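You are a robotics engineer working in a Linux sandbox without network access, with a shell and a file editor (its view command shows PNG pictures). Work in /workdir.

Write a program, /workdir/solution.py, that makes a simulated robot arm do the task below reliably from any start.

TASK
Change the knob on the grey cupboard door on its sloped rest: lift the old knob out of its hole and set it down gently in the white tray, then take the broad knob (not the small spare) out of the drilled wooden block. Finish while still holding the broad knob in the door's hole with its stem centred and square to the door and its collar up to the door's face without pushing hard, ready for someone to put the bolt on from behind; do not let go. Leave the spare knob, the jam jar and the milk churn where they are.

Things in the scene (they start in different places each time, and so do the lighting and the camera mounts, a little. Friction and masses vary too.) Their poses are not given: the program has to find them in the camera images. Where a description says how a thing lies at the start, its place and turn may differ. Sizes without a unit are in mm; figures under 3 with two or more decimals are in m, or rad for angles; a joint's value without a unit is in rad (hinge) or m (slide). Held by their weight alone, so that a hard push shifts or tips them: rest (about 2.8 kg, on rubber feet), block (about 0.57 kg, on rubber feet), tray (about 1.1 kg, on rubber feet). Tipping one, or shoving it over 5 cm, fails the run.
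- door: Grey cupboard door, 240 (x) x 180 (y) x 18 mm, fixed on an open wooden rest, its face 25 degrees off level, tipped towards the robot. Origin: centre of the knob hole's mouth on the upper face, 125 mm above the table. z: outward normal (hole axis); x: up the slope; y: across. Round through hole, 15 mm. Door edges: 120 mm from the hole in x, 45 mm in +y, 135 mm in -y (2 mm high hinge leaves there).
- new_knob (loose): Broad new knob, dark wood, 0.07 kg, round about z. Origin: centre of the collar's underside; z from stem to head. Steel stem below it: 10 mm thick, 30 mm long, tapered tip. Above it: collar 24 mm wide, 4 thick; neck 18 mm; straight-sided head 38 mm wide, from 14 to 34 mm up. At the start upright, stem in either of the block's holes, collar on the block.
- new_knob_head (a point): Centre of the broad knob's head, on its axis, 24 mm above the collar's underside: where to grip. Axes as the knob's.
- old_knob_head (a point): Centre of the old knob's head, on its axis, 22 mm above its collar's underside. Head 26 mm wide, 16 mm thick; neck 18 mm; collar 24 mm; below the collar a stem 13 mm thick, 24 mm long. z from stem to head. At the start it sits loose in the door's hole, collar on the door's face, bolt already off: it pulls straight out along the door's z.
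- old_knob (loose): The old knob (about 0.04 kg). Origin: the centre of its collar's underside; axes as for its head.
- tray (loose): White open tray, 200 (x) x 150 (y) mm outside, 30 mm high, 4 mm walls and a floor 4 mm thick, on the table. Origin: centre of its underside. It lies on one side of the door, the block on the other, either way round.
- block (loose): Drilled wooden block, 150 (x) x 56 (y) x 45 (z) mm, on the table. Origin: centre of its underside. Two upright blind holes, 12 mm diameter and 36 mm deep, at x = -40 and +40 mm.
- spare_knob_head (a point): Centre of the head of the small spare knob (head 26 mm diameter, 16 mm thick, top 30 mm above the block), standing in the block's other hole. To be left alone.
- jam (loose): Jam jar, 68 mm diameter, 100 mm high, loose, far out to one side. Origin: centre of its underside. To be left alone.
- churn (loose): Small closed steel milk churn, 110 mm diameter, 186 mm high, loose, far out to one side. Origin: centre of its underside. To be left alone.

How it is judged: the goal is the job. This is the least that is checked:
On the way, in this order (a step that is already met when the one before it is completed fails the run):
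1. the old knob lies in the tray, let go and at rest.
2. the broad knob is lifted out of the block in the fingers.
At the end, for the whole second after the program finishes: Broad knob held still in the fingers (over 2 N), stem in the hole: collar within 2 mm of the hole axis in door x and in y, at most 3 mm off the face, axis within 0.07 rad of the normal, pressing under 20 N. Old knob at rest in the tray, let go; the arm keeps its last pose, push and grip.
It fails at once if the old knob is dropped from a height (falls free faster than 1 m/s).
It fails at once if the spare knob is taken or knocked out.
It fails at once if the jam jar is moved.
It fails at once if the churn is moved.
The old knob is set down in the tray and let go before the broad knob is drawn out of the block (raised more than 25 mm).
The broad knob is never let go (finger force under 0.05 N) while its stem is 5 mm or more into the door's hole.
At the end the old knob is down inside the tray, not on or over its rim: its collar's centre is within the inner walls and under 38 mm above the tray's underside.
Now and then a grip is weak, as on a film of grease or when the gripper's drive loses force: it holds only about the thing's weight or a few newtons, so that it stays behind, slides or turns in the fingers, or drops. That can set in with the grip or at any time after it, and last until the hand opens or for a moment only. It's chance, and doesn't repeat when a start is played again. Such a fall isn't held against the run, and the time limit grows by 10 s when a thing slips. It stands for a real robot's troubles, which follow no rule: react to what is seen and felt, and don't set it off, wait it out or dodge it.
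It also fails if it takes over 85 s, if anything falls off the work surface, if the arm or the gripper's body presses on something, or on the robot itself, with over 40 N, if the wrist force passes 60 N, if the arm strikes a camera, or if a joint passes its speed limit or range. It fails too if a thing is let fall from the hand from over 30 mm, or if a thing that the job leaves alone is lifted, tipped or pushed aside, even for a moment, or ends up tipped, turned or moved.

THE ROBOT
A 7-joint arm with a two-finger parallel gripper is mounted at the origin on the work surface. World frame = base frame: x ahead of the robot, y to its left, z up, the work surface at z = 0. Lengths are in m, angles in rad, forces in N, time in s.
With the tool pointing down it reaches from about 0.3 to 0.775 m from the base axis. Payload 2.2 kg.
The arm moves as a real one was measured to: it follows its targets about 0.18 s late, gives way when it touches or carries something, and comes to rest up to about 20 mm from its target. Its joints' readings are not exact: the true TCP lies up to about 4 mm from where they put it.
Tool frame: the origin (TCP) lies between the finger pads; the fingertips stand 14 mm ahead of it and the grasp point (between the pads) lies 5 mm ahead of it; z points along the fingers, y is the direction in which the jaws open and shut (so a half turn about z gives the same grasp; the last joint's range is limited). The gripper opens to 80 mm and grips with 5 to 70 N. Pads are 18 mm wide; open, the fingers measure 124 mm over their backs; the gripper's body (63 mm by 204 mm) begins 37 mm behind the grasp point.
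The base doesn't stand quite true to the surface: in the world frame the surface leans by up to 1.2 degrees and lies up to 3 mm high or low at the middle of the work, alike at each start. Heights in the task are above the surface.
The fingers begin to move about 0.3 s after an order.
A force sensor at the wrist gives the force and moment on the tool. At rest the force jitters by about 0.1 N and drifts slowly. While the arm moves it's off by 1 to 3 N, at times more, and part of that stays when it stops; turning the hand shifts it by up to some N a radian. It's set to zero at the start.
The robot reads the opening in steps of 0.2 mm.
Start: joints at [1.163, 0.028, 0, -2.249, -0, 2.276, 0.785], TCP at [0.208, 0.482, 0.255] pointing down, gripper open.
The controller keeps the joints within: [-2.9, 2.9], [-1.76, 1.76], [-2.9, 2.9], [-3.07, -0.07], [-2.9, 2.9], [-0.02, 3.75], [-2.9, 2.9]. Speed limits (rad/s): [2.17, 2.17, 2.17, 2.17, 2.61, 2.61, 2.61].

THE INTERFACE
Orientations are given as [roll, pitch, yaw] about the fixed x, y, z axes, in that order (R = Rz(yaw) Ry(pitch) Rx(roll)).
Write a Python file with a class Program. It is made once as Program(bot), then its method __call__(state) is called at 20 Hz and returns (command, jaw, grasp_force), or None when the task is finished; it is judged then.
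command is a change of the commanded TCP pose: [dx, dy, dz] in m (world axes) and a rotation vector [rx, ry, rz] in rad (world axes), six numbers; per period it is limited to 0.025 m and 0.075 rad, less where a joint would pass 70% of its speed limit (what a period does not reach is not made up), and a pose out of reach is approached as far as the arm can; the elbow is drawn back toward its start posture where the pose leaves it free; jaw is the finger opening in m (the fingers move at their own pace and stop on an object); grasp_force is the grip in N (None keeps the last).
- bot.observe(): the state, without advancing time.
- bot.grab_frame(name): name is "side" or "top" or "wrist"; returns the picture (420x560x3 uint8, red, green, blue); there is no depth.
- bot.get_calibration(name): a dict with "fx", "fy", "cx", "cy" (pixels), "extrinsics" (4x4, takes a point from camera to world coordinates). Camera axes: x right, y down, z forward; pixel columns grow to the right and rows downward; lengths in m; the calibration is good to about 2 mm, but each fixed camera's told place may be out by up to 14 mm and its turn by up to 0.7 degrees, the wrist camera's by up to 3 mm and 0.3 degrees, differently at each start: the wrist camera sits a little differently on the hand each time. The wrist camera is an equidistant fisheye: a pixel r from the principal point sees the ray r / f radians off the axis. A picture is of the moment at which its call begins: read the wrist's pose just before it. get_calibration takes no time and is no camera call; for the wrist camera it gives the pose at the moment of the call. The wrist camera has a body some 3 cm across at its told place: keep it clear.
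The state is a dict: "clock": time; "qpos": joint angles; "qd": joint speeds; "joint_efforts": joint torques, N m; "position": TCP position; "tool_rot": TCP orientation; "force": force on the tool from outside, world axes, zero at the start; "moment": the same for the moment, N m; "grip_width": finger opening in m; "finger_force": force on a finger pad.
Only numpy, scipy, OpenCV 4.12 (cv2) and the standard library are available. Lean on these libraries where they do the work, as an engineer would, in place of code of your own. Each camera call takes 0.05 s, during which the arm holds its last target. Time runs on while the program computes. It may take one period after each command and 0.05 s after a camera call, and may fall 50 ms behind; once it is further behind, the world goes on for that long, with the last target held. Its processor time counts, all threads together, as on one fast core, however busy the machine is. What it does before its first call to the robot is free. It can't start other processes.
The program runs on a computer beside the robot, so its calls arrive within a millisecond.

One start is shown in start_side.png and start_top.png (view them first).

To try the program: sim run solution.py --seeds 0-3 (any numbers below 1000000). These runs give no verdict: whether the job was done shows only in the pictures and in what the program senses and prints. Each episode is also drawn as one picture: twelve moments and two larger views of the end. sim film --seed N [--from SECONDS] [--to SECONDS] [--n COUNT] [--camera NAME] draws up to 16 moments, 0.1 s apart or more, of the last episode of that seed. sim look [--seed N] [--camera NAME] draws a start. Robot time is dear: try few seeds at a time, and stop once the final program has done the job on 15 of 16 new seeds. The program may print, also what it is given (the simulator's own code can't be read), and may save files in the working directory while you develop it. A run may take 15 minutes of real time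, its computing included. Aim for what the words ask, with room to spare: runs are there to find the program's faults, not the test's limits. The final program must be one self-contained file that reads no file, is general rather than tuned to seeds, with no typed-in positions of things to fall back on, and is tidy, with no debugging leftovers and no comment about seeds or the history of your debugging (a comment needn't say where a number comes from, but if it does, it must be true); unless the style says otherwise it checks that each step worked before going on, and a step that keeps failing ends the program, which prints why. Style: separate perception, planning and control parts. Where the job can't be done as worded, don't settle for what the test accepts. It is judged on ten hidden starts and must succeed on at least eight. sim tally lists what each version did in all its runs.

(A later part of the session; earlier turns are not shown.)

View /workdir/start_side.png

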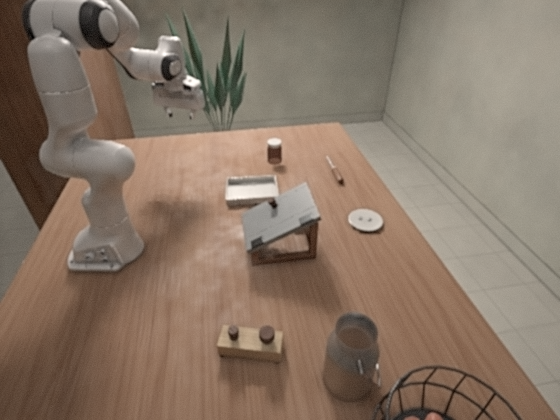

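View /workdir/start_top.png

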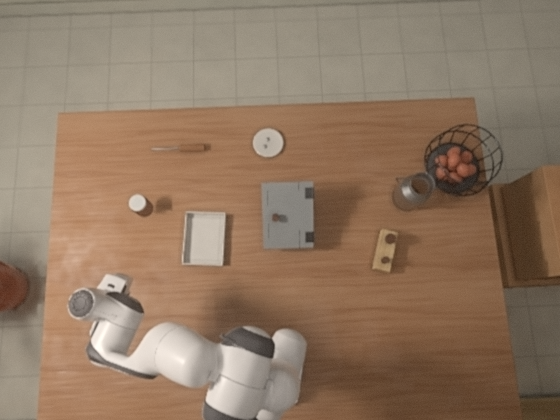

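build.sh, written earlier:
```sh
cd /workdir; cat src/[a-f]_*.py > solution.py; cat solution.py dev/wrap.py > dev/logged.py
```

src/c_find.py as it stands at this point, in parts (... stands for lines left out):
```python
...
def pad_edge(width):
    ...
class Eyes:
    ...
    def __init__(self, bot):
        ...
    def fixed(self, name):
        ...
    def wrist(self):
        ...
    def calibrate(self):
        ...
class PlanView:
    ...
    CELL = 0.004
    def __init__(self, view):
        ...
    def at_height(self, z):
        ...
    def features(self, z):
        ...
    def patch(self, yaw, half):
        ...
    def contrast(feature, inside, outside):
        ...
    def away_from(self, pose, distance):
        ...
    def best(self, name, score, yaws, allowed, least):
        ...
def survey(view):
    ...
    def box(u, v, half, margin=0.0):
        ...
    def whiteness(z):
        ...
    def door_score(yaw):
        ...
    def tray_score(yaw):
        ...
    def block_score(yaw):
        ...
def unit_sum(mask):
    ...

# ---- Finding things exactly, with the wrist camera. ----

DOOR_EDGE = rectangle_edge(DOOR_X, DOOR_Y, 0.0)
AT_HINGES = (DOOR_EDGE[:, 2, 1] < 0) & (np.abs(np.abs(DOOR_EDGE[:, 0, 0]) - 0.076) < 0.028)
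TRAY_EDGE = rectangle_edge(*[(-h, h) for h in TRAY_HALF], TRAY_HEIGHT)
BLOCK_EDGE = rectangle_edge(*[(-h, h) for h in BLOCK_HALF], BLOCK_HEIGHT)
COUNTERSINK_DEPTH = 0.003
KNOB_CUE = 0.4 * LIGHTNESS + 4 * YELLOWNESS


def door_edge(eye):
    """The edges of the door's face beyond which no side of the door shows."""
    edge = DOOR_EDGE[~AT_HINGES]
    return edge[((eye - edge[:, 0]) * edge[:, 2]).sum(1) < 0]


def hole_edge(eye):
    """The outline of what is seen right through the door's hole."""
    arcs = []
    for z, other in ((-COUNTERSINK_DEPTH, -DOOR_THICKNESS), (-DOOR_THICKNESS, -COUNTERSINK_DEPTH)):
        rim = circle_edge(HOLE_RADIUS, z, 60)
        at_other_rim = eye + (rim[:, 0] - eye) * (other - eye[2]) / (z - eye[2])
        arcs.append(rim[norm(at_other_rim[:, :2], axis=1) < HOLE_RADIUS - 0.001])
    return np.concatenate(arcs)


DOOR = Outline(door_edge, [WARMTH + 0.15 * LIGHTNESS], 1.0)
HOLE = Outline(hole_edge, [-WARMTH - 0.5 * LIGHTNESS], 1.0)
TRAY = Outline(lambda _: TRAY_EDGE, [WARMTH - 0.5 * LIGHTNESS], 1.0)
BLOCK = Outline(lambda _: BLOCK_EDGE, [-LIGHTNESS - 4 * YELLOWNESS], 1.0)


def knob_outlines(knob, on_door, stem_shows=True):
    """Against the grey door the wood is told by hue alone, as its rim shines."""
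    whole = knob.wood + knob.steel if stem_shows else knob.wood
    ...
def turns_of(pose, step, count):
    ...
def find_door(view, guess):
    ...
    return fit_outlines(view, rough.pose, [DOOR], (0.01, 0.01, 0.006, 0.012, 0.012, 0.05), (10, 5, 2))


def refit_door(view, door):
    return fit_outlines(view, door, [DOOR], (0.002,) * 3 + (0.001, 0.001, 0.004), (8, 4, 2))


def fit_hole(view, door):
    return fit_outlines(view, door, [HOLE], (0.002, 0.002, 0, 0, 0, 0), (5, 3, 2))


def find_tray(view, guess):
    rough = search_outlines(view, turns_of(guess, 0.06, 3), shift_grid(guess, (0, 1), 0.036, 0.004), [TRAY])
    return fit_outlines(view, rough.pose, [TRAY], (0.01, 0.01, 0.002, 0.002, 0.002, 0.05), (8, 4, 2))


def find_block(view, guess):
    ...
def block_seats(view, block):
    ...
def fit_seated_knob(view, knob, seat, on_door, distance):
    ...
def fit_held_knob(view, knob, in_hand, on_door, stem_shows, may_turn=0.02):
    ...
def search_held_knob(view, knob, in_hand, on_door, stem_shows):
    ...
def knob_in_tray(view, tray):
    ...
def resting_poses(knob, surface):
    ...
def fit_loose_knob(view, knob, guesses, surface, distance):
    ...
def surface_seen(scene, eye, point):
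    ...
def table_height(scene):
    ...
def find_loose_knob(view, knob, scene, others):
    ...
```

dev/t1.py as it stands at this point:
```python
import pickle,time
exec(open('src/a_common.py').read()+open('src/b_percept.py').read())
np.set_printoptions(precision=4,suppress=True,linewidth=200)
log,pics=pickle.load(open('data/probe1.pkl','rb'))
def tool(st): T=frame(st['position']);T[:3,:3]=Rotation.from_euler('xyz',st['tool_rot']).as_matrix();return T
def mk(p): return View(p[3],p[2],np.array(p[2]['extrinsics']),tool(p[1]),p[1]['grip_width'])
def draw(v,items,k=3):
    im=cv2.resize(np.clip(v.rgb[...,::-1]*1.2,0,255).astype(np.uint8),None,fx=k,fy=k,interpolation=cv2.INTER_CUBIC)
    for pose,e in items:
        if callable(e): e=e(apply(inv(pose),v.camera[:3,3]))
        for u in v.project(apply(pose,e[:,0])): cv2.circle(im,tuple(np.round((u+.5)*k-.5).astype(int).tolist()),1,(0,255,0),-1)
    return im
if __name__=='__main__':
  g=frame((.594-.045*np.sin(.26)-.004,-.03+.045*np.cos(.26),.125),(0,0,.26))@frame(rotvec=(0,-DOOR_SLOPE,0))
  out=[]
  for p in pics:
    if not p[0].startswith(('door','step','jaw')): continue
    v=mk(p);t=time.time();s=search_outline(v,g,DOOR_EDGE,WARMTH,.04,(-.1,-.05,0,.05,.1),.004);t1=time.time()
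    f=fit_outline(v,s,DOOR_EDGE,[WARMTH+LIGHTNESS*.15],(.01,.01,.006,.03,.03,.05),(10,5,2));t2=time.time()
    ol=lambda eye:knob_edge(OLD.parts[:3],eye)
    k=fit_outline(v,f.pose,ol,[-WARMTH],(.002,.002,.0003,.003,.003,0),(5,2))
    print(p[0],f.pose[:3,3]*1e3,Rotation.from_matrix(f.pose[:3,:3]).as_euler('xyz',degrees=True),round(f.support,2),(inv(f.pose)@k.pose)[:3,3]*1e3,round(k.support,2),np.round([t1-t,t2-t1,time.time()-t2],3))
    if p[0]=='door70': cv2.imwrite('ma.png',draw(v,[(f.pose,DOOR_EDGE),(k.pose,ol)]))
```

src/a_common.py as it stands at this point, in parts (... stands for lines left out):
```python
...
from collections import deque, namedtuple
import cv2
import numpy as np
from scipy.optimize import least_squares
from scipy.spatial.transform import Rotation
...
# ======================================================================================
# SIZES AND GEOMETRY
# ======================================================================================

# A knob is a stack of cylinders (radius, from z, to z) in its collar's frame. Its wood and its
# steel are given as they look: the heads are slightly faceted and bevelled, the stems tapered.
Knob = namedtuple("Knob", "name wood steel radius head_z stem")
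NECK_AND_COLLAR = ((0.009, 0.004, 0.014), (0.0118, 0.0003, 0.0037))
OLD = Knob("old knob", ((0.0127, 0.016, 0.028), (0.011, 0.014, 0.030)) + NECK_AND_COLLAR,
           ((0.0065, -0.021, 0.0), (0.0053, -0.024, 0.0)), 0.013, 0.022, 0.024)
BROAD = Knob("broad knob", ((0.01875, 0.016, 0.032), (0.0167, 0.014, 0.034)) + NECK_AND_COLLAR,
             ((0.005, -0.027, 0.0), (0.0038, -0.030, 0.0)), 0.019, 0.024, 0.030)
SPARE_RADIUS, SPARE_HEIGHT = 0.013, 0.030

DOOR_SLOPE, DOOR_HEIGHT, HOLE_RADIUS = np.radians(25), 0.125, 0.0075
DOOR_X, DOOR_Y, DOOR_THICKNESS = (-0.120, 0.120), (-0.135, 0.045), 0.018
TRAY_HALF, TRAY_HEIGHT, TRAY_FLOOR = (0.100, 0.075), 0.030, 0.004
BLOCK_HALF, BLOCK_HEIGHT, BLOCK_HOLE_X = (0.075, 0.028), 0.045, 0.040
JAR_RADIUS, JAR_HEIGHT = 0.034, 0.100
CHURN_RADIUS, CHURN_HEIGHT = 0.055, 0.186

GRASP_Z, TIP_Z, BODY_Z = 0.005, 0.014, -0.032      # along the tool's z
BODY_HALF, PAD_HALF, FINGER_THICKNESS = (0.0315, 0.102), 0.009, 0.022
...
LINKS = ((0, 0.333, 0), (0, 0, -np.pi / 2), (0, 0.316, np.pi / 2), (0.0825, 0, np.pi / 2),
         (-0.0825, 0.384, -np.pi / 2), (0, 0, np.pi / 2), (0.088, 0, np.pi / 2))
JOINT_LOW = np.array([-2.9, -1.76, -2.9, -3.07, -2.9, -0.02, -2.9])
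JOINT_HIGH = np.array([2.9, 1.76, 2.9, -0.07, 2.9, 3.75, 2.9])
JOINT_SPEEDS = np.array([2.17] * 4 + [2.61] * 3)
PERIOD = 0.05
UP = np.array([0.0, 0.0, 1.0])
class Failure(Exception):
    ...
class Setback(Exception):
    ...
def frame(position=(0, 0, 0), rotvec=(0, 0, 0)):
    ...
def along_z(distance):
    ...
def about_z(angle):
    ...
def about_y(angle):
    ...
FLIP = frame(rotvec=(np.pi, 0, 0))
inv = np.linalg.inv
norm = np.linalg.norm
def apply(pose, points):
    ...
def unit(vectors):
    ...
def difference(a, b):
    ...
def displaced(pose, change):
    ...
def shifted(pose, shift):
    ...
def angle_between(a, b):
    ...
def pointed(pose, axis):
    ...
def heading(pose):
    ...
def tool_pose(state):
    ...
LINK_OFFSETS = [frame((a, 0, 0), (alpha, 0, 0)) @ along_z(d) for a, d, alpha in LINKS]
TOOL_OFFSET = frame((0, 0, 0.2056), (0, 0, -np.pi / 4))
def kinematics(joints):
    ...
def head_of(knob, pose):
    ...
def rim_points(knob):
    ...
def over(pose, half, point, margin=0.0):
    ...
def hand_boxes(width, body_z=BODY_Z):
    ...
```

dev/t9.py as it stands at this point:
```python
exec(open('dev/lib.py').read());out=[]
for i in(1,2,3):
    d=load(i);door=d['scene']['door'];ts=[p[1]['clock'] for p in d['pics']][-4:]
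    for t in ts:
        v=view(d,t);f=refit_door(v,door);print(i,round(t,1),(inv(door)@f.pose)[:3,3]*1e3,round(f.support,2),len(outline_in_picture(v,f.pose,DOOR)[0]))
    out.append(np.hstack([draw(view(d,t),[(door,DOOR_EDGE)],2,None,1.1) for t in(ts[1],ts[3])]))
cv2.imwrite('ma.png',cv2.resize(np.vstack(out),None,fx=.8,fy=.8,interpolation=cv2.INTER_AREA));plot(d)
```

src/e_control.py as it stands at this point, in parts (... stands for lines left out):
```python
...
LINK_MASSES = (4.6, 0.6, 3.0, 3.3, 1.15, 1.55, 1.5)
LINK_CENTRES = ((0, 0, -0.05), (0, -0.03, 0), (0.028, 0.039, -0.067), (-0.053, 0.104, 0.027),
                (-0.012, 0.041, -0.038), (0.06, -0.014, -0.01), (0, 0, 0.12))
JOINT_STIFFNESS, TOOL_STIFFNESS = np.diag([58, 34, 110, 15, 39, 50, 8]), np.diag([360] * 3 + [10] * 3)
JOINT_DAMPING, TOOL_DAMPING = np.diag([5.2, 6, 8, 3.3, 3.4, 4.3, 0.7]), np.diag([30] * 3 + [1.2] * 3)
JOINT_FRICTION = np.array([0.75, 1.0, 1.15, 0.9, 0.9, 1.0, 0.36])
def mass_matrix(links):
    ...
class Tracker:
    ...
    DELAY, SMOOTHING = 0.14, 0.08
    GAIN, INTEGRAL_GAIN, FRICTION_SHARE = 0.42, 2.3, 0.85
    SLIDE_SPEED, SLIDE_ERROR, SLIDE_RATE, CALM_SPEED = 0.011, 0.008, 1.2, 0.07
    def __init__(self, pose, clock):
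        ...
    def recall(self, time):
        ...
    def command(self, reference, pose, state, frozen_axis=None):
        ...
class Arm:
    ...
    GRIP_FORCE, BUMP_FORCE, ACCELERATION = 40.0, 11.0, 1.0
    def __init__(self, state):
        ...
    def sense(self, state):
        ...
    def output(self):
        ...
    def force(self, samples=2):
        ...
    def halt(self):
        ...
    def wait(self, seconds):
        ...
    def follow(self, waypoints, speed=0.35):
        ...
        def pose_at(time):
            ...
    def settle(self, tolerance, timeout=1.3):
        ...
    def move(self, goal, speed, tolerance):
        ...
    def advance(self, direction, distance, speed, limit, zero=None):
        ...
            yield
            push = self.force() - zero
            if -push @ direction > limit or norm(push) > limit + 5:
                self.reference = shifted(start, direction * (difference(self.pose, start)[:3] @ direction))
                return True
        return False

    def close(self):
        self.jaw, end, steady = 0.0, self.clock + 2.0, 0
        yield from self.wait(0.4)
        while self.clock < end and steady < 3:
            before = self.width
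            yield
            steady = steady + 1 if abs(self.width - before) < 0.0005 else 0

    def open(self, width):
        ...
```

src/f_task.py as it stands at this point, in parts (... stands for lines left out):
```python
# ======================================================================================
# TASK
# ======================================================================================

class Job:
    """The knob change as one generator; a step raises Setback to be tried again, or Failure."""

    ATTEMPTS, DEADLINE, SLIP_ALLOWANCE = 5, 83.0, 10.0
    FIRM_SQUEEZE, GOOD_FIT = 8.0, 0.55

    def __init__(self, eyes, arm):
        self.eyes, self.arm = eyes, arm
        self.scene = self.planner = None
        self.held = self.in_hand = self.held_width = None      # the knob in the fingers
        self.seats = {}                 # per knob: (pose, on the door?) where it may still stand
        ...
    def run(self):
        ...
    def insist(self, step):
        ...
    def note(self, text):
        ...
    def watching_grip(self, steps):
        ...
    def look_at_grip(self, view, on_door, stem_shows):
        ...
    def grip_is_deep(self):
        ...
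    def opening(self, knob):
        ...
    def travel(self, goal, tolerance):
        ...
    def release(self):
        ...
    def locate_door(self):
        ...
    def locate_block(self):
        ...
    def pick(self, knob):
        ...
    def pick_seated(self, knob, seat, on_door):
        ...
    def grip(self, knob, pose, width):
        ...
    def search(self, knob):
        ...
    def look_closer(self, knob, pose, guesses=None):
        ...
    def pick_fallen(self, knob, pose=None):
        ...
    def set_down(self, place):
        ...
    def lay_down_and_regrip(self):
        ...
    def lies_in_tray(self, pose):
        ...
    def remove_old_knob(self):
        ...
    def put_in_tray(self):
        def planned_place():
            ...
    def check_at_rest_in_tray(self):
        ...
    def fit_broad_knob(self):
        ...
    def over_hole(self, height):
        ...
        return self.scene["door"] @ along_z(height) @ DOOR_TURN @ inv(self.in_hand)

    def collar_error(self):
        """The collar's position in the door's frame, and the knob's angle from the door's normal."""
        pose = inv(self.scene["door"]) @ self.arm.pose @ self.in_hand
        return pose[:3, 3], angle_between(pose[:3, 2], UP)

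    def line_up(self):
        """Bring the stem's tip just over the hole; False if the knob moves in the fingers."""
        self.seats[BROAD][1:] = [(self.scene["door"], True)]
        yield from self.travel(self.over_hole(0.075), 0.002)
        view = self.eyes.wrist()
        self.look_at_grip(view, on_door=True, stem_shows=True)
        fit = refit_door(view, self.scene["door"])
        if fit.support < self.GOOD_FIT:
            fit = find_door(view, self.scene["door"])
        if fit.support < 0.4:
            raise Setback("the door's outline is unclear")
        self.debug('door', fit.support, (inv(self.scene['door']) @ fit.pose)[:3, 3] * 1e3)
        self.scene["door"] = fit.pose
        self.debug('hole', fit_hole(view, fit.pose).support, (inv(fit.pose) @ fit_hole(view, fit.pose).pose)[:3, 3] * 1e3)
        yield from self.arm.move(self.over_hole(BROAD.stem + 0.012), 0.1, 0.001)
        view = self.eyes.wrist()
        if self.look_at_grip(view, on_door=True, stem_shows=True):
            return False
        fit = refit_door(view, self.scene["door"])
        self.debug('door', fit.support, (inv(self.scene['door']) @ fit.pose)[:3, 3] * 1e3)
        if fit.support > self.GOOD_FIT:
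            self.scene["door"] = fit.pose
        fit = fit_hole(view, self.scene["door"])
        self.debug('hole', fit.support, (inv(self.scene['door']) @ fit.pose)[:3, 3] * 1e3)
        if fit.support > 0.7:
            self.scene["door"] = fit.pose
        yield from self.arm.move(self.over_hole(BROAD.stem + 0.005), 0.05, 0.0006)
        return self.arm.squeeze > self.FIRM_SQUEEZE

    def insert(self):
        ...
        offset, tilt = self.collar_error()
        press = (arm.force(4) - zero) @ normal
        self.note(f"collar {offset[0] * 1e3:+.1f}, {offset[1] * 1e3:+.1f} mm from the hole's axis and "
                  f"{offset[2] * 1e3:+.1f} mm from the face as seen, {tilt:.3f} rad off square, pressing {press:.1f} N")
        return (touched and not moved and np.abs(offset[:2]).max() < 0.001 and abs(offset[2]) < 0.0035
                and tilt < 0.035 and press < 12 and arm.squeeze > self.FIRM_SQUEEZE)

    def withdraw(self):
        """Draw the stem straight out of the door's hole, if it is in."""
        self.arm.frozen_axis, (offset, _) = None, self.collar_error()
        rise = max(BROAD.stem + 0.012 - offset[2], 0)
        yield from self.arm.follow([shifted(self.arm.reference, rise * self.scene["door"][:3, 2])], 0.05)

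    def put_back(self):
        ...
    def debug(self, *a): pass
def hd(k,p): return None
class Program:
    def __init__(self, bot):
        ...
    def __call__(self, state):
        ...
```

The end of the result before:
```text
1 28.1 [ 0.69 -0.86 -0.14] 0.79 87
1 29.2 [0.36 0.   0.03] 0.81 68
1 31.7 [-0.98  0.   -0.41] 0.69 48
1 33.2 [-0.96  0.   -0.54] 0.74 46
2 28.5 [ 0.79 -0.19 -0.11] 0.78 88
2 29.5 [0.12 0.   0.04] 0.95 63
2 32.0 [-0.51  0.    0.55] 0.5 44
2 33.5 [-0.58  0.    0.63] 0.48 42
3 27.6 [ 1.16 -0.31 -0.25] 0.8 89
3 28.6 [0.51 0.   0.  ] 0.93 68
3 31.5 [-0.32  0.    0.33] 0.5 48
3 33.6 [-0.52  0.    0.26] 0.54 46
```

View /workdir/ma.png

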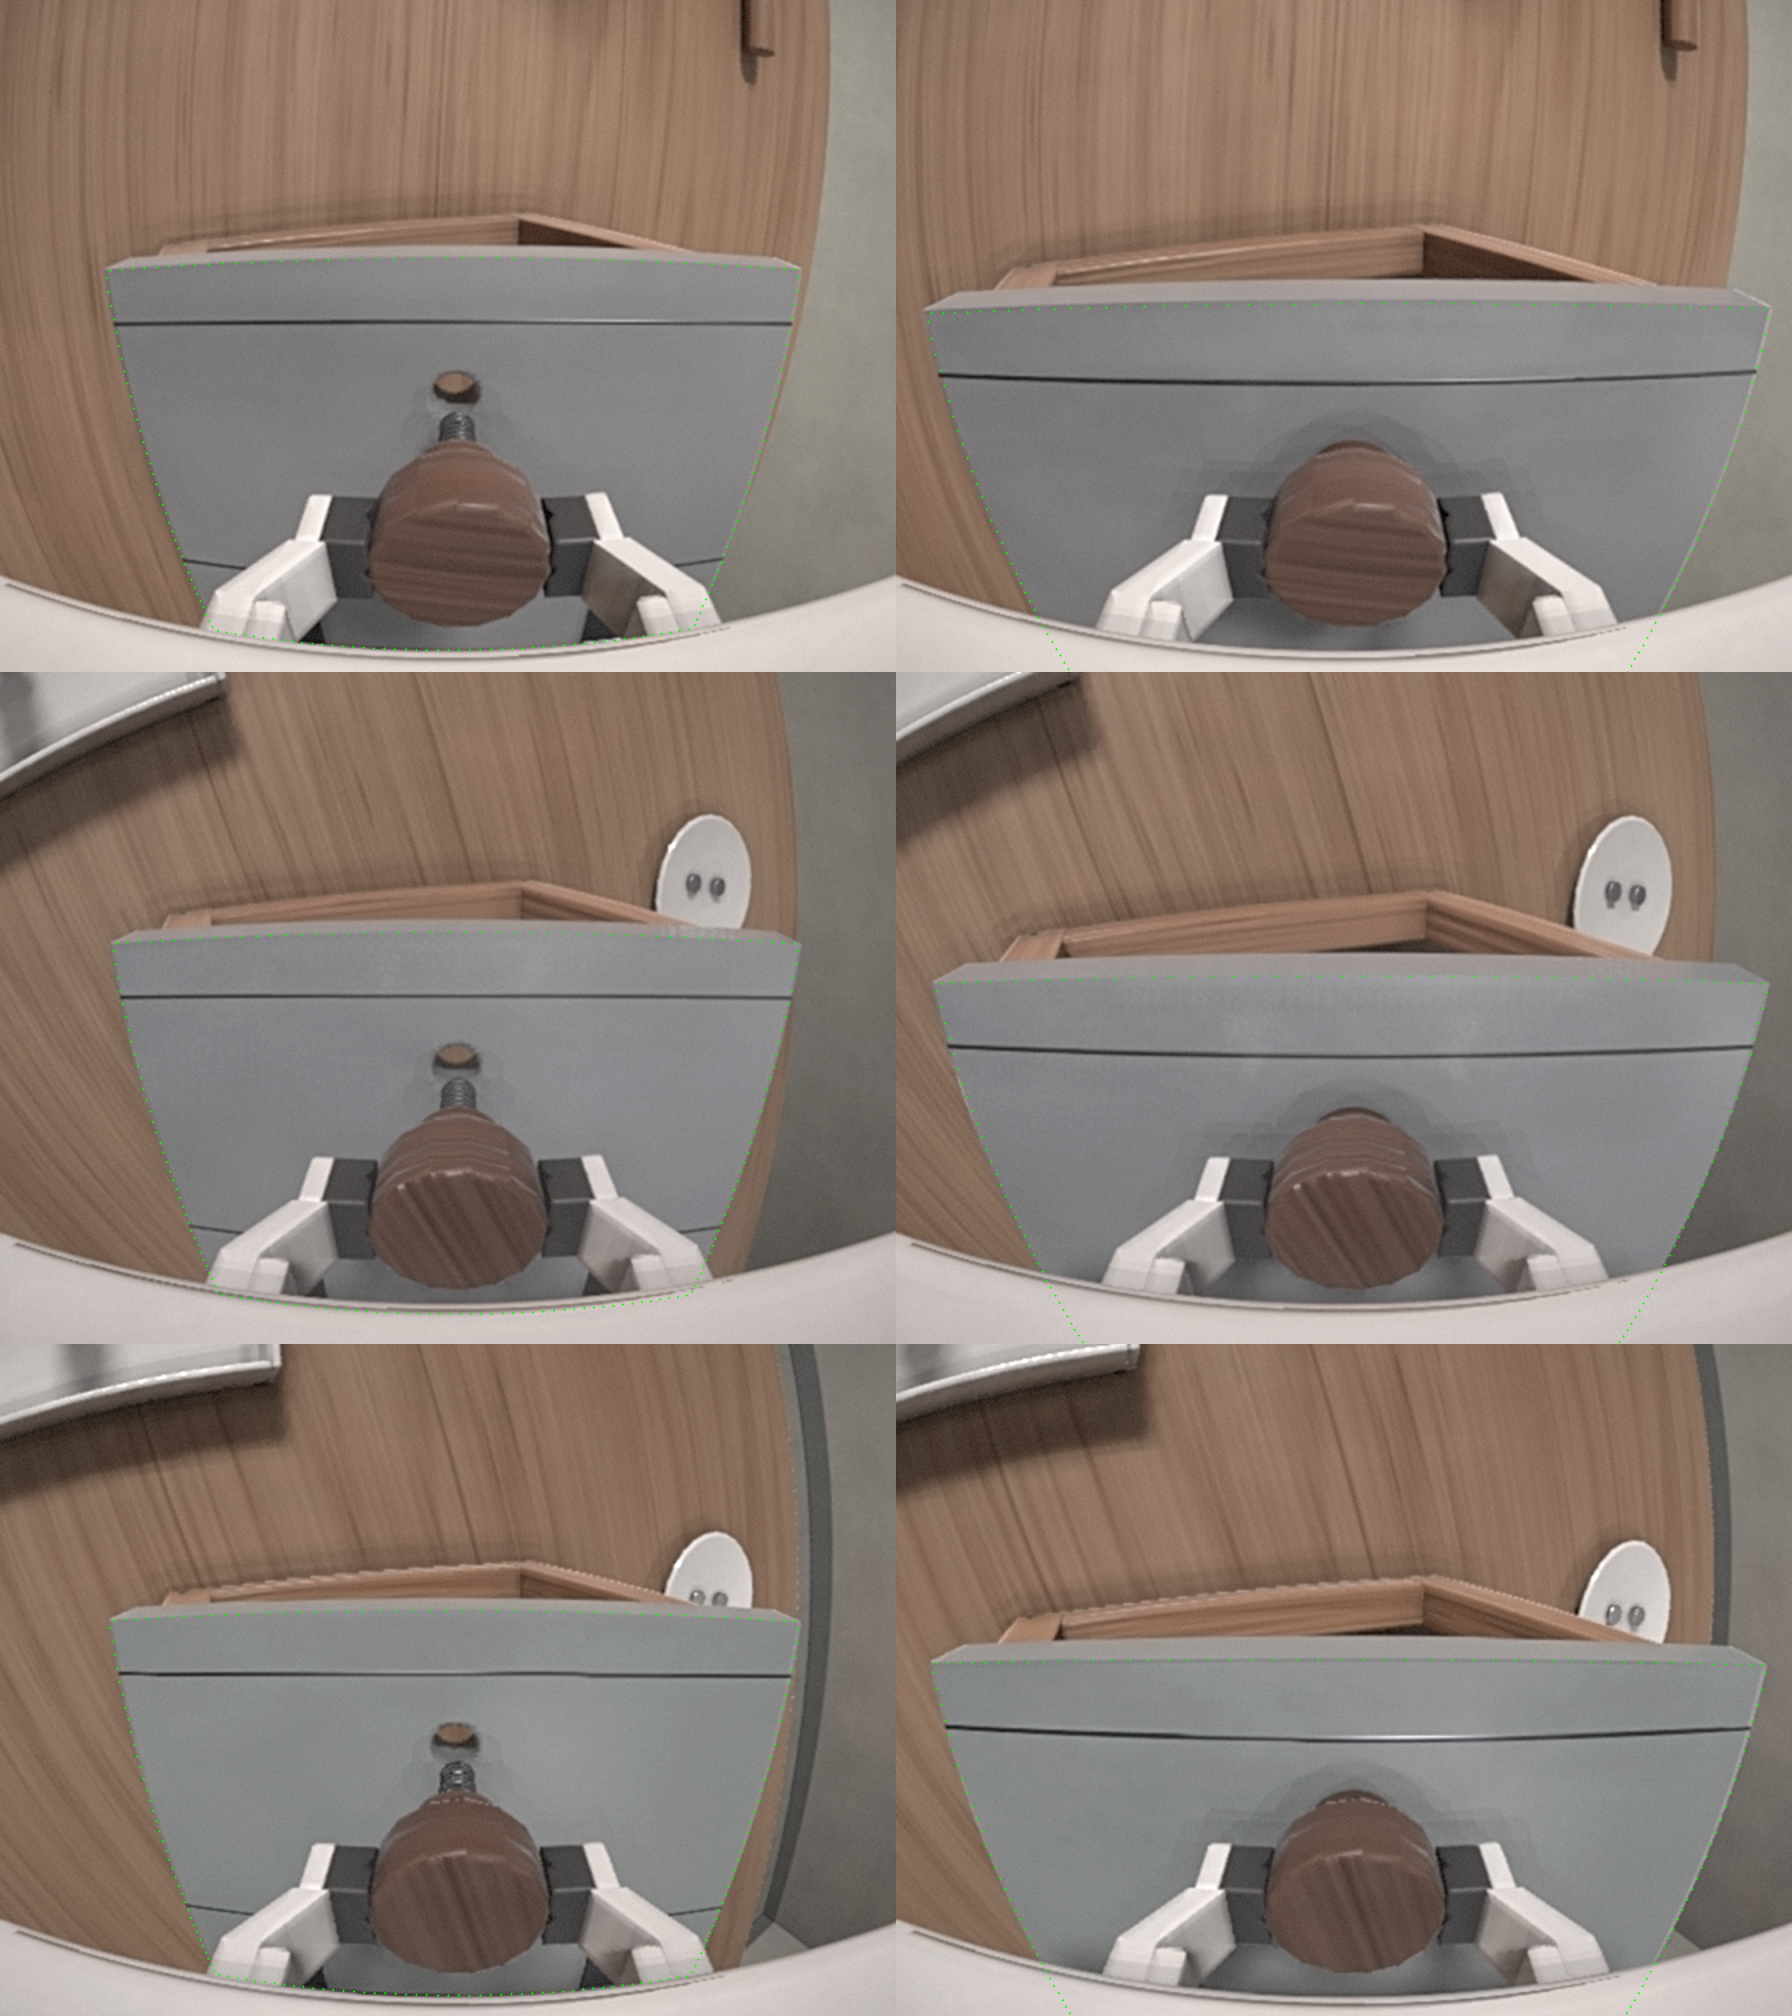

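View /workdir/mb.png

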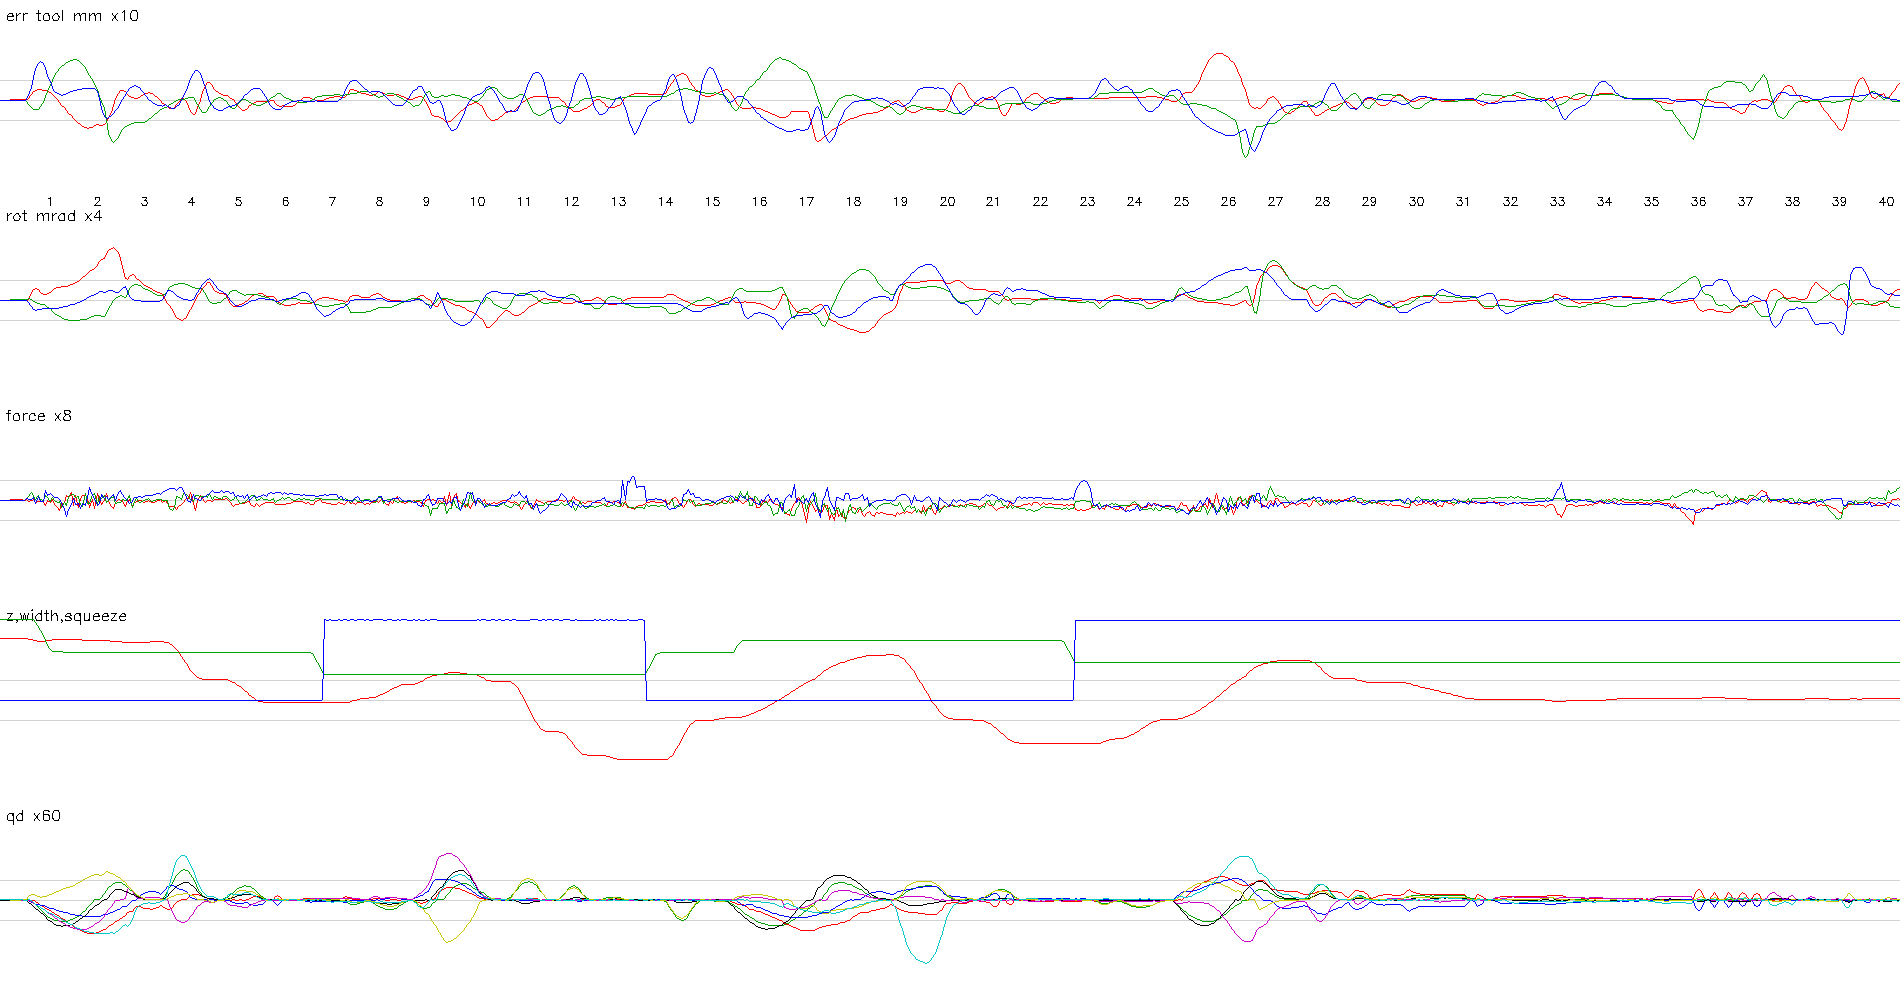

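```bash
cd /workdir; python3 - <<'E'
s=open('src/c_find.py').read()
a=s.index("def door_edge"); b=s.index("def hole_edge")
s=s[:a]+'''def door_edge(eye):
    """The door's silhouette: the edge of its face or, where a side shows, that side's lower edge."""
    edge = DOOR_EDGE[~AT_HINGES]
    side_shows = ((eye - edge[:, 0]) * edge[:, 2]).sum(1) > 0
    edge[side_shows, 0, 2] = -DOOR_THICKNESS
    return edge


'''+s[b:]
s=s.replace("DOOR = Outline(door_edge, [WARMTH + 0.15 * LIGHTNESS], 1.0)","""DOOR = Outline(door_edge, [WARMTH + 0.15 * LIGHTNESS], 1.0)
DOOR_CLOSE_UP = Outline(door_edge, [WARMTH + 0.3 * LIGHTNESS, WARMTH - 0.3 * LIGHTNESS], 1.0)""")
s=s.replace("fit_outlines(view, door, [DOOR], (0.002,) * 3 + (0.001, 0.001, 0.004), (8, 4, 2))","fit_outlines(view, door, [DOOR_CLOSE_UP], (0.002,) * 3 + (0.001, 0.002, 0.004), (8, 4, 2))")
open('src/c_find.py','w').write(s)
s=open('src/a_common.py').read()
s=s.replace("((0.0127, 0.016, 0.028), (0.011, 0.014, 0.030))","((0.0129, 0.016, 0.028), (0.0112, 0.014, 0.030))").replace("((0.01875, 0.016, 0.032), (0.0167, 0.014, 0.034))","((0.019, 0.016, 0.032), (0.017, 0.014, 0.034))").replace("(0.0118, 0.0003, 0.0037)","(0.012, 0.0003, 0.0037)")
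open('src/a_common.py','w').write(s)
E
sh build.sh; cat > dev/t9.py <<'E'
exec(open('dev/lib.py').read());out=[]
H={1:(-.28,1.7),2:(-.88,1.14),3:(-.78,.79)}
for i in(1,2,3):
    d=load(i);door=d['scene']['door'];ts=[p[1]['clock'] for p in d['pics']][-5:];h=along_z(.029)@FLIP
    for n,t in enumerate(ts):
        v=view(d,t);k=fit_held_knob(v,BROAD,h,n>0,n<3,.015 if n<3 else .003);h=k.pose
        if n==0: print(hd(BROAD,h));continue
        f=refit_door(v,door);o=fit_hole(v,f.pose);old=(inv(door)@v.tool@d['hand'])[:3,3]*1e3
        print(i,round(t,1),hd(BROAD,h),round(k.support,2),round(f.support,2),'est',(inv(f.pose)@v.tool@h)[:3,3]*1e3,'lens',(inv(o.pose)@v.tool@h)[:2,3]*1e3,'truth',old[:2]-H[i])
    out.append(drawfit(v,f.pose,[DOOR_CLOSE_UP],3,(0,150,560,400),1.1))
cv2.imwrite('ma.png',np.vstack(out))
E
python3 dev/t9.py
```

```text
[  1.    0.2  -0.1  -0.5 -18.8]
1 28.1 [  1.1   0.1  -0.4  -1.7 -21.7] 0.96 0.85 est [ 0.59 -2.45 75.06] lens [ 1.19 -2.22] truth [ 1.59 -4.05]
1 29.2 [  0.7   0.1   0.3  -2.6 -23. ] 0.96 0.92 est [-0.2  -3.74 41.38] lens [ 0.47 -3.02] truth [ 0.66 -4.11]
1 31.7 [  0.7   0.    0.3  -2.5 -23.1] 1.0 0.99 est [-0.41 -2.03  2.91] lens [-0.03 -1.1 ] truth [ 0.1  -1.76]
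1 33.2 [  0.8   0.1   0.3  -2.4 -23.3] 1.0 0.99 est [ 0.37 -2.29  0.39] lens [ 0.03 -0.38] truth [ 0.89 -2.04]
[-0.1  0.6 -0.  -5.1 -6.2]
2 28.5 [ 0.   0.4 -0.8 -7.6  1.5] 0.99 0.81 est [ 1.21 -2.2  75.07] lens [ 1.44 -2.07] truth [ 2.65 -2.88]
2 29.5 [ -0.4   0.2  -0.  -10.5   5.6] 0.99 0.97 est [ 0.15 -1.92 40.83] lens [ 0.35 -1.54] truth [ 1.06 -2.02]
2 32.0 [ -0.4   0.1   0.  -10.6   5.2] 1.0 0.98 est [ 0.6  -1.38  3.07] lens [-0.3   1.19] truth [ 0.91 -1.28]
2 33.5 [ -0.4   0.1   0.  -10.7   4.7] 1.0 0.98 est [ 0.65 -1.33  0.39] lens [-0.29 -0.51] truth [ 0.88 -1.1 ]
[  0.8  -0.   -0.2  -0.8 -16.1]
3 27.6 [  1.1  -0.1  -0.9  -1.7 -18.6] 1.0 0.84 est [ 0.92 -1.95 75.16] lens [ 1.4  -1.55] truth [ 2.85 -2.41]
3 28.6 [  0.6  -0.1   0.1  -2.1 -20.1] 1.0 0.94 est [ 0.04 -3.24 40.45] lens [ 0.63 -2.98] truth [ 1.39 -3.15]
3 31.5 [  0.6  -0.1   0.1  -2.1 -20.5] 1.0 1.0 est [ 0.63 -1.46  3.21] lens [ 1.13 -0.39] truth [ 1.02 -1.17]
3 33.6 [  0.5  -0.1   0.2  -2.1 -20.9] 1.0 1.0 est [ 1.15 -1.22  0.08] lens [-0.4  -0.65] truth [ 1.45 -0.81]
```

```bash
cd /workdir; python3 - <<'E'
s=open('src/c_find.py').read()
a=s.index("def hole_edge"); b=s.index("DOOR = Outline"); s=s[:a]+s[b:]
a=s.index("def fit_hole"); b=s.index("def find_tray"); s=s[:a]+s[b:]
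s=s.replace("HOLE = Outline(hole_edge, [-WARMTH - 0.5 * LIGHTNESS], 1.0)\n","").replace("COUNTERSINK_DEPTH = 0.003\n","")
open('src/c_find.py','w').write(s)
s=open('src/a_common.py').read()
s=s.replace("DOOR_SLOPE, DOOR_HEIGHT, HOLE_RADIUS = np.radians(25), 0.125, 0.0075","DOOR_SLOPE, DOOR_HEIGHT = np.radians(25), 0.125")
open('src/a_common.py','w').write(s)
s=open('src/e_control.py').read()
s=s.replace('''    def close(self):''','''    def press(self, direction, force, zero):
        """Lean on what the hand has just touched, giving it at most a few millimetres."""
        self.frozen_axis = direction
        for _ in range(24):
            if -(self.force(3) - zero) @ direction > force:
                break
            self.reference = shifted(self.reference, 0.0002 * direction)
            yield

    def close(self):''')
open('src/e_control.py','w').write(s)
s=open('src/f_task.py').read()
a=s.index("    def line_up"); b=s.index("    def withdraw")
s=s[:a]+'''    def sight(self, stem_shows):
        """Measure door and knob in one picture; True if the knob has moved in the fingers."""
        view = self.eyes.wrist()
        moved = self.look_at_grip(view, True, stem_shows)
        fit = refit_door(view, self.scene["door"])
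        if fit.support < self.GOOD_FIT and stem_shows:
            fit = find_door(view, self.scene["door"])
        self.debug('door', fit.support, (inv(self.scene['door']) @ fit.pose)[:3, 3] * 1e3)
        if fit.support < 0.45:
            yield from self.withdraw()
            raise Setback("the door's outline is unclear")
        self.scene["door"] = fit.pose
        return moved or self.arm.squeeze < self.FIRM_SQUEEZE

    def line_up(self):
        """Bring the stem's tip just over the hole; False if the knob moves in the fingers."""
        if norm(difference(self.over_hole(0.06), self.arm.reference)) > 0.04:
            yield from self.travel(self.over_hole(0.07), 0.002)
            yield from self.sight(stem_shows=True)
        self.seats[BROAD][1:] = [(self.scene["door"], True)]
        yield from self.arm.move(self.over_hole(BROAD.stem + 0.011), 0.1, 0.001)
        if (yield from self.sight(stem_shows=True)):
            return False
        yield from self.arm.move(self.over_hole(BROAD.stem + 0.005), 0.05, 0.0007)
        return True

    def insert(self):
        """Put the stem in and the collar on the face; True if it is then centred, square and held."""
        arm, normal = self.arm, self.scene["door"][:3, 2]
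        if (yield from arm.advance(-normal, BROAD.stem + 0.001, 0.022, 4.0)) and self.collar_error()[0][2] > 0.006:
            self.note("the stem caught on the way in")
            return False
        for _ in range(3):
            if (yield from self.sight(stem_shows=False)):
                return False
            arm.frozen_axis = None
            yield from arm.move(self.over_hole(0.003), 0.05, 0.0004)
            zero = arm.force(4)
            touched = yield from arm.advance(-normal, 0.007, 0.01, 1.8, zero)
            yield from arm.press(-normal, 2.0, zero)
            yield from arm.settle(0.0004, 1.5)
            yield from arm.wait(0.3)
            moved = yield from self.sight(stem_shows=False)
            (x, y, gap), tilt = self.collar_error()
            press = (arm.force(4) - zero) @ normal
            self.note(f"collar at x {x * 1e3:+.1f} mm, y {y * 1e3:+.1f} mm, {gap * 1e3:+.1f} mm off the face, "
                      f"{tilt:.3f} rad off square, pressing {press:.1f} N")
            if moved or not touched:
                return False
            if max(abs(x), abs(y)) < 0.0009 and abs(gap) < 0.002 and tilt < 0.03 and press < 12:
                return True
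        return False

'''+s[b:]
s=s.replace("ATTEMPTS, DEADLINE, SLIP_ALLOWANCE = 5, 83.0, 10.0\n    FIRM_SQUEEZE, GOOD_FIT = 8.0, 0.55","ATTEMPTS, FIRM_SQUEEZE, GOOD_FIT = 5, 8.0, 0.55")
open('src/f_task.py','w').write(s)
E
sh build.sh; sim run dev/logged_h.py --seeds 5-6; sim run dev/logged.py --seeds 10,26,25,34 || sim run dev/logged.py --seeds 25-26
```

```text
seed 5: ran (42.79 s, 0.29 s of it while the program computed)
  peaks (forces smoothed over 0.04 s; joint_speed as a share of its limit): {'wrist_N': 3.29, 'joint_speed': 0.47}
  printed:
    /workdir/data/run_081146_63649.pkl
       3.7 door 0.966 [  8.24   2.62  -1.62   2.47  11.59 -64.57]
       5.0 seated 1.0 [-2.79  1.46 -2.33] 1.402 0.026
       6.6 at grasp 1.0 [-0.23  0.08 27.36]
       7.4 gripped 0.025 39.995
       7.4 grip [ 0.7 -0.2 -0.6  0.   0.4] 1.0
       8.0 grip [ 1.  -0.2 -0.8  0.   0.5] 1.0
       9.0 grip [ 0.7 -0.2 -0.6 -0.4  7.9] 0.914
       11.0 tray 0.914 [ -3.02  -7.18   0.47  -1.44   0.08 -32.33]
       11.0 grip [ 1.1 -0.  -1.2 -0.7  2.5] 1.0
       13.9 touch True 0.08
       15.4 in tray [ 0.46 -0.28  0.03]
       15.7 in tray [ 0.46 -0.28  0.03]
       19.3 block 0.976 [-0.97  0.06 -3.   -0.13 -0.29 11.36]
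       21.3 seated 0.916 [-2.64  4.05 -0.35] 0.524 0.031
       22.8 at grasp 0.907 [-0.49 -0.59 29.43]
       23.6 gripped 0.037 39.978
       23.6 grip [-0.6 -0.  -0.4 -0.2 -1.4] 0.919
       24.2 grip [-0.8  0.  -0.2 -0.4 -1.5] 0.855
       25.4 grip [-0.6  0.1 -0.3 -1.9 -6.8] 0.934
       27.9 grip [-1.   0.  -0.1 -1.2 -6. ] 0.935
       27.9 door 0.91 [-1.41  1.3   0.48]
       28.8 grip [-1.  -0.1 -0.1 -2.3 -2.3] 0.957
       28.8 door 0.991 [-0.2   0.68  0.13]
       31.6 grip [-0.9 -0.1 -0.1 -2.3 -2.5] 1.0
       31.6 door 0.989 [-0.27  0.41 -0.03]
       34.7 grip [-1.1 -0.1 -0.1 -2.4 -2.8] 1.0
       34.7 door 0.978 [ 0.1   0.05 -0.02]
    34.7 s: collar at x +0.1 mm, y -0.0 mm, +0.1 mm off the face, 0.001 rad off square, pressing -0.3 N
       34.7 mount [ 79.95  -2.46 -80.01] [ 82.68  -2.15 -77.93]
       41.5 HAPTIC [ 1.76 -3.68  2.57 -3.05] true axis at [-0.96 -0.24]
    41.5 s: the broad knob is held in the door, ready for its bolt
seed 6: ran (43.63 s, 0.28 s of it while the program computed)
  peaks (forces smoothed over 0.04 s; joint_speed as a share of its limit): {'wrist_N': 2.89, 'joint_speed': 0.7}
  printed:
    /workdir/data/run_081146_63642.pkl
       4.0 door 0.986 [ 5.42  6.04 -1.49 -8.16 11.81 -9.46]
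       5.4 seated 0.953 [-2.07  0.69 -1.66] 1.457 0.026
       6.9 at grasp 0.981 [ 0.17  0.01 27.58]
       7.7 gripped 0.025 39.997
       7.7 grip [ 1.5 -0.  -0.5 -0.  -0.7] 1.0
       8.3 grip [ 1.6 -0.  -0.6 -0.  -0.7] 1.0
       9.3 grip [ 1.2 -0.  -0.3 -0.  18.7] 0.868
       11.7 tray 0.907 [-10.26  -3.72   1.7   -1.89   0.65  24.06]
       11.7 grip [ 2.   0.  -1.  -0.2  3.6] 0.967
       14.5 touch True -0.287
       16.1 in tray [ 0.45 -0.39  0.03]
       16.4 in tray [ 0.45 -0.39  0.03]
       16.7 in tray [ 0.45 -0.39  0.03]
       20.4 block 1.0 [ 5.17 -3.02 -2.29 -0.08 -0.28 24.58]
       22.2 seated 0.736 [-1.77  3.25 -0.98] 0.524 0.037
       23.8 at grasp 0.769 [-0.18 -1.14 29.16]
       24.2 at grasp 0.786 [-0.52 -0.23 28.83]
       25.0 gripped 0.037 39.972
       25.0 grip [-0.1  0.2 -0.8  0.1 -0.7] 0.822
       25.5 grip [-0.   0.1 -0.9  0.1 -0.6] 0.919
       26.7 grip [-0.   0.2 -0.8 -2.8 -9.6] 0.97
       29.0 grip [-0.   0.1 -1.  -2.9 -9.5] 0.99
       29.0 door 0.882 [-1.74  1.54  0.54]
       29.9 grip [-0.3 -0.  -0.6 -3.6 -2.4] 0.913
       29.9 door 0.932 [-0.07  0.58  0.09]
       32.4 grip [-0.4 -0.1 -0.5 -3.7 -2.5] 1.0
       32.4 door 0.918 [0.33 0.75 0.62]
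       35.2 grip [-0.4 -0.1 -0.5 -3.8 -3. ] 1.0
       35.2 door 0.883 [-0.19  0.02 -0.09]
    35.2 s: collar at x +0.5 mm, y +0.1 mm, -0.2 mm off the face, 0.002 rad off square, pressing 1.0 N
       35.2 mount [ 81.77  -2.59 -76.4 ] [ 82.69  -2.14 -77.94]
       42.3 HAPTIC [ 2.23 -3.25  2.66 -2.85] true axis at [-0.51 -0.1 ]
    42.3 s: the broad knob is held in the door, ready for its bolt
seed 5 drawn, picture: /workdir/pics/film_8_5.png
seed 6 drawn, picture: /workdir/pics/film_8_6.png
2 run
seed 10: ran (37.37 s, 0.27 s of it while the program computed)
  peaks (forces smoothed over 0.04 s; joint_speed as a share of its limit): {'wrist_N': 3.28, 'joint_speed': 0.42}
  printed:
    /workdir/data/run_081229_35991.pkl
       4.0 door 1.0 [  8.74  -3.    -1.5   -6.67  11.12 -61.72]
       5.4 seated 1.0 [-2.28  0.9  -1.8 ] 1.3 0.026
       7.0 at grasp 1.0 [-0.29  0.12 27.35]
       7.8 gripped 0.025 39.997
       7.8 grip [ 0.9 -0.  -0.8 -0.1 -0.1] 1.0
       8.3 grip [ 1.1 -0.  -1.  -0.3  0. ] 1.0
       9.3 grip [ 0.6 -0.  -0.7 -0.6 11.5] 0.978
       11.9 tray 0.931 [-6.24 -4.93 -3.92 -1.7  -1.19 28.41]
       11.9 grip [ 1.1  0.1 -1.3 -0.3  5.2] 1.0
       14.8 touch True -0.205
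       16.6 in tray [0.46 0.25 0.02]
       16.9 in tray [0.46 0.25 0.02]
       20.0 block 0.976 [ -4.99 -13.54   1.32  -0.11   0.17  15.06]
       22.1 seated 0.849 [ 2.69  3.12 -0.44] -0.262 0.027
       23.6 at grasp 0.915 [ 0.49 -1.03 28.95]
       24.1 at grasp 0.915 [-0.15 -0.38 28.48]
       24.9 gripped 0.037 39.882
       24.9 grip [ 0.3  0.3 -0.7 -0.2 -1.5] 0.959
       25.4 grip [ 0.2  0.3 -0.7 -0.5 -1.7] 0.973
       26.6 grip [  0.3   0.4  -0.6  -5.2 -18. ] 0.901
       29.3 grip [ -0.4   0.2   0.1  -7.9 -11.6] 0.941
       29.3 door 0.883 [-1.68  1.48  0.21]
       30.3 grip [ -0.2   0.1  -0.3 -10.1  -4.6] 0.932
       30.3 door 0.957 [-0.26  0.47  0.25]
       33.1 grip [ -0.1   0.   -0.4 -10.   -4.8] 1.0
       33.1 door 0.989 [0.11 0.55 0.65]
       36.0 grip [-0.1 -0.  -0.4 -9.9 -5. ] 1.0
       36.0 door 0.989 [0.05 0.09 0.09]
    36.0 s: collar at x +0.3 mm, y -0.1 mm, -0.0 mm off the face, 0.001 rad off square, pressing 0.2 N
    36.0 s: the broad knob is held in the door, ready for its bolt
seed 26: ran (41.14 s, 0.29 s of it while the program computed)
  peaks (forces smoothed over 0.04 s; joint_speed as a share of its limit): {'wrist_N': 2.32, 'joint_speed': 0.57}
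  printed:
    /workdir/data/run_081230_25971.pkl
       3.9 door 1.0 [ 24.81  -8.41  -2.69 -11.01  19.8   12.04]
       5.3 seated 0.953 [-1.79  0.49 -1.1 ] 1.688 0.026
       7.2 at grasp 0.972 [ 0.96  0.5  26.69]
       8.0 gripped 0.025 39.982
       8.0 grip [ 2.  -0.1 -1.5 -0.1  0.7] 1.0
       8.5 grip [ 2.3 -0.1 -1.8 -0.3  0.9] 1.0
       9.5 grip [ 1.6  0.  -1.3 -2.2 10.3] 0.938
       11.6 tray 0.915 [-5.06 -2.64  0.9  -0.55  0.71 27.3 ]
       11.6 grip [ 2.3 -0.2  1.1 -0.1 -5.8] 1.0
       14.2 touch True 0.049
       15.8 in tray [ 0.51 -0.39  0.03]
       16.1 in tray [ 0.51 -0.39  0.03]
       20.4 block 0.988 [ -3.37   5.97  -4.11  -0.09  -0.48 -76.65]
       23.3 seated 0.741 [-1.85  3.95 -0.72] -1.047 0.026
       24.8 at grasp 0.79 [-1.27  0.13 29.9 ]
       25.6 gripped 0.037 39.981
       25.6 grip [-1.4  0.1  0.6 -0.1  1.2] 0.918
       26.1 grip [-1.5  0.1  0.6 -0.1  1.7] 0.945
       27.3 grip [-1.6  0.2  0.5 -0.2 11.6] 0.903
       32.1 grip [-1.3 -0.2 -0.1  0.4 16.5] 0.962
       32.1 door 0.86 [-0.32  2.03  0.36]
       33.0 grip [-1.3 -0.3  0.1  0.4 17.6] 0.877
       33.0 door 0.949 [0.79 0.98 0.27]
       36.1 grip [-1.4 -0.3  0.1  0.7 17.2] 1.0
       36.1 door 0.969 [1.03 0.85 0.52]
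       39.8 grip [-1.3 -0.2 -0.4  0.8 17.1] 0.987
       39.8 door 0.979 [-0.2   0.29  0.03]
    39.8 s: collar at x +0.4 mm, y -0.4 mm, +0.2 mm off the face, 0.001 rad off square, pressing 1.4 N
    39.8 s: the broad knob is held in the door, ready for its bolt
seed 25: ran (34.35 s, 0.25 s of it while the program computed)
  peaks (forces smoothed over 0.04 s; joint_speed as a share of its limit): {'wrist_N': 3.03, 'joint_speed': 0.56}
  printed:
    /workdir/data/run_081229_94107.pkl
       4.2 door 0.89 [ 21.59  -5.63  -2.06  -8.76  14.09 -14.22]
       5.6 seated 1.0 [-1.42  0.99 -1.29] 1.452 0.026
       7.2 at grasp 1.0 [ 0.27  0.29 27.14]
       8.0 gripped 0.025 39.996
       8.0 grip [ 1.2 -0.2 -0.8  0.   0.1] 1.0
       8.4 grip [ 1.4 -0.2 -0.9 -0.   0.3] 1.0
       9.4 grip [ 1.1 -0.2 -0.7 -0.3  9.5] 0.978
       12.2 tray 0.907 [ -1.73   8.24  -3.72  -0.57   0.91 -93.47]
       12.2 grip [ 1.4 -0.1 -1.2 -0.1  2.1] 1.0
       14.9 touch True 0.538
       16.4 in tray [0.47 0.18 0.02]
       16.8 in tray [0.47 0.18 0.02]
       19.6 block 0.976 [ -8.13  -2.78   1.27  -0.09   0.13 -18.76]
       21.7 seated 0.991 [ 2.31  2.71 -0.05] 0.524 0.024
       23.2 at grasp 0.88 [ 0.88 -0.13 28.95]
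       24.1 gripped 0.037 39.973
       24.1 grip [ 1.4 -0.1 -0.8 -0.2 -1.2] 0.973
       24.6 grip [ 1.4 -0.1 -0.9 -0.6 -2. ] 0.96
       25.8 grip [ 1.6 -0.1 -0.9 -0.5 -9. ] 0.93
       28.1 grip [  0.6  -0.1   0.4  -1.3 -20.8] 0.863
       28.1 door 0.839 [0.17 2.19 0.15]
       28.9 grip [  1.1  -0.2  -0.2  -2.2 -19.9] 0.921
       28.9 door 0.974 [0.01 0.42 0.09]
       31.4 grip [  1.   -0.3  -0.2  -2.2 -20.8] 1.0
       31.4 door 1.0 [0.19 0.45 0.39]
       33.0 grip [  1.   -0.3  -0.2  -2.2 -21.7] 1.0
       33.0 door 0.979 [-0.08  0.05  0.09]
    33.0 s: collar at x +0.2 mm, y -0.0 mm, +0.3 mm off the face, 0.001 rad off square, pressing 0.8 N
    33.0 s: the broad knob is held in the door, ready for its bolt
seed 34: ran (37.83 s, 0.28 s of it while the program computed)
  peaks (forces smoothed over 0.04 s; joint_speed as a share of its limit): {'wrist_N': 15.28, 'joint_speed': 0.68}
  printed:
    /workdir/data/run_081230_90199.pkl
       3.4 door 0.877 [  5.98   9.56  -1.21  -2.44   3.   -23.35]
       4.9 seated 1.0 [-4.34  1.19 -2.53] 1.652 0.026
       7.0 at grasp 1.0 [-0.77 -2.16 27.03]
       7.7 at grasp 1.0 [-0.16 -0.5  26.97]
       8.5 gripped 0.025 39.988
       8.5 grip [-0.1 -0.1 -0.4  0.3 -2.7] 1.0
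       9.1 grip [ 0.2 -0.1 -0.6  0.6 -2.6] 1.0
       10.1 grip [-0.3 -0.2 -0.4  1.7  8.2] 0.958
       12.4 tray 0.933 [ -4.51   2.29  -1.29  -0.52   1.87 -79.26]
       12.4 grip [ 0.5 -0.1 -0.9  3.  -2.2] 0.967
       15.5 touch True 0.495
       17.0 in tray [ 0.52 -0.21  0.02]
       17.3 in tray [ 0.52 -0.21  0.02]
       20.1 block 1.0 [-1.13 -3.9  -2.13 -0.03 -0.11 51.61]
       22.1 seated 0.824 [-1.08  4.3  -0.19] 1.309 0.018
       23.7 at grasp 0.698 [ 0.88 -1.18 29.46]
       24.6 at grasp 0.69 [ 0.01 -0.72 29.07]
       25.4 gripped 0.037 39.999
       25.4 grip [-0.  -0.  -0.6 -0.   0.1] 0.781
       25.9 grip [-0.1 -0.  -0.6 -0.2 -0. ] 0.778
       27.1 grip [-0.  -0.1 -0.7  0.6 -2.8] 0.804
       29.1 grip [-0.4  0.  -0.3  0.7 -7.3] 0.99
       29.1 door 0.861 [-2.72  2.58  0.49]
       30.1 grip [-0.3  0.  -0.4  0.9 -3.9] 0.981
       30.1 door 0.949 [-0.82  0.83  0.17]
       32.8 grip [-0.1  0.1 -0.5  0.5 -3.9] 1.0
       32.8 door 1.0 [1.25 1.38 0.86]
       36.5 grip [-0.2  0.  -0.5  0.4 -4.2] 1.0
       36.5 door 0.989 [-0.23  0.14  0.55]
    36.5 s: collar at x +0.2 mm, y -0.2 mm, +0.5 mm off the face, 0.001 rad off square, pressing 1.0 N
    36.5 s: the broad knob is held in the door, ready for its bolt
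seed 10 drawn, picture: /workdir/pics/film_12_10.png
seed 25 drawn, picture: /workdir/pics/film_12_25.png
seed 26 drawn, picture: /workdir/pics/film_12_26.png
seed 34 drawn, picture: /workdir/pics/film_12_34.png
4 run
```

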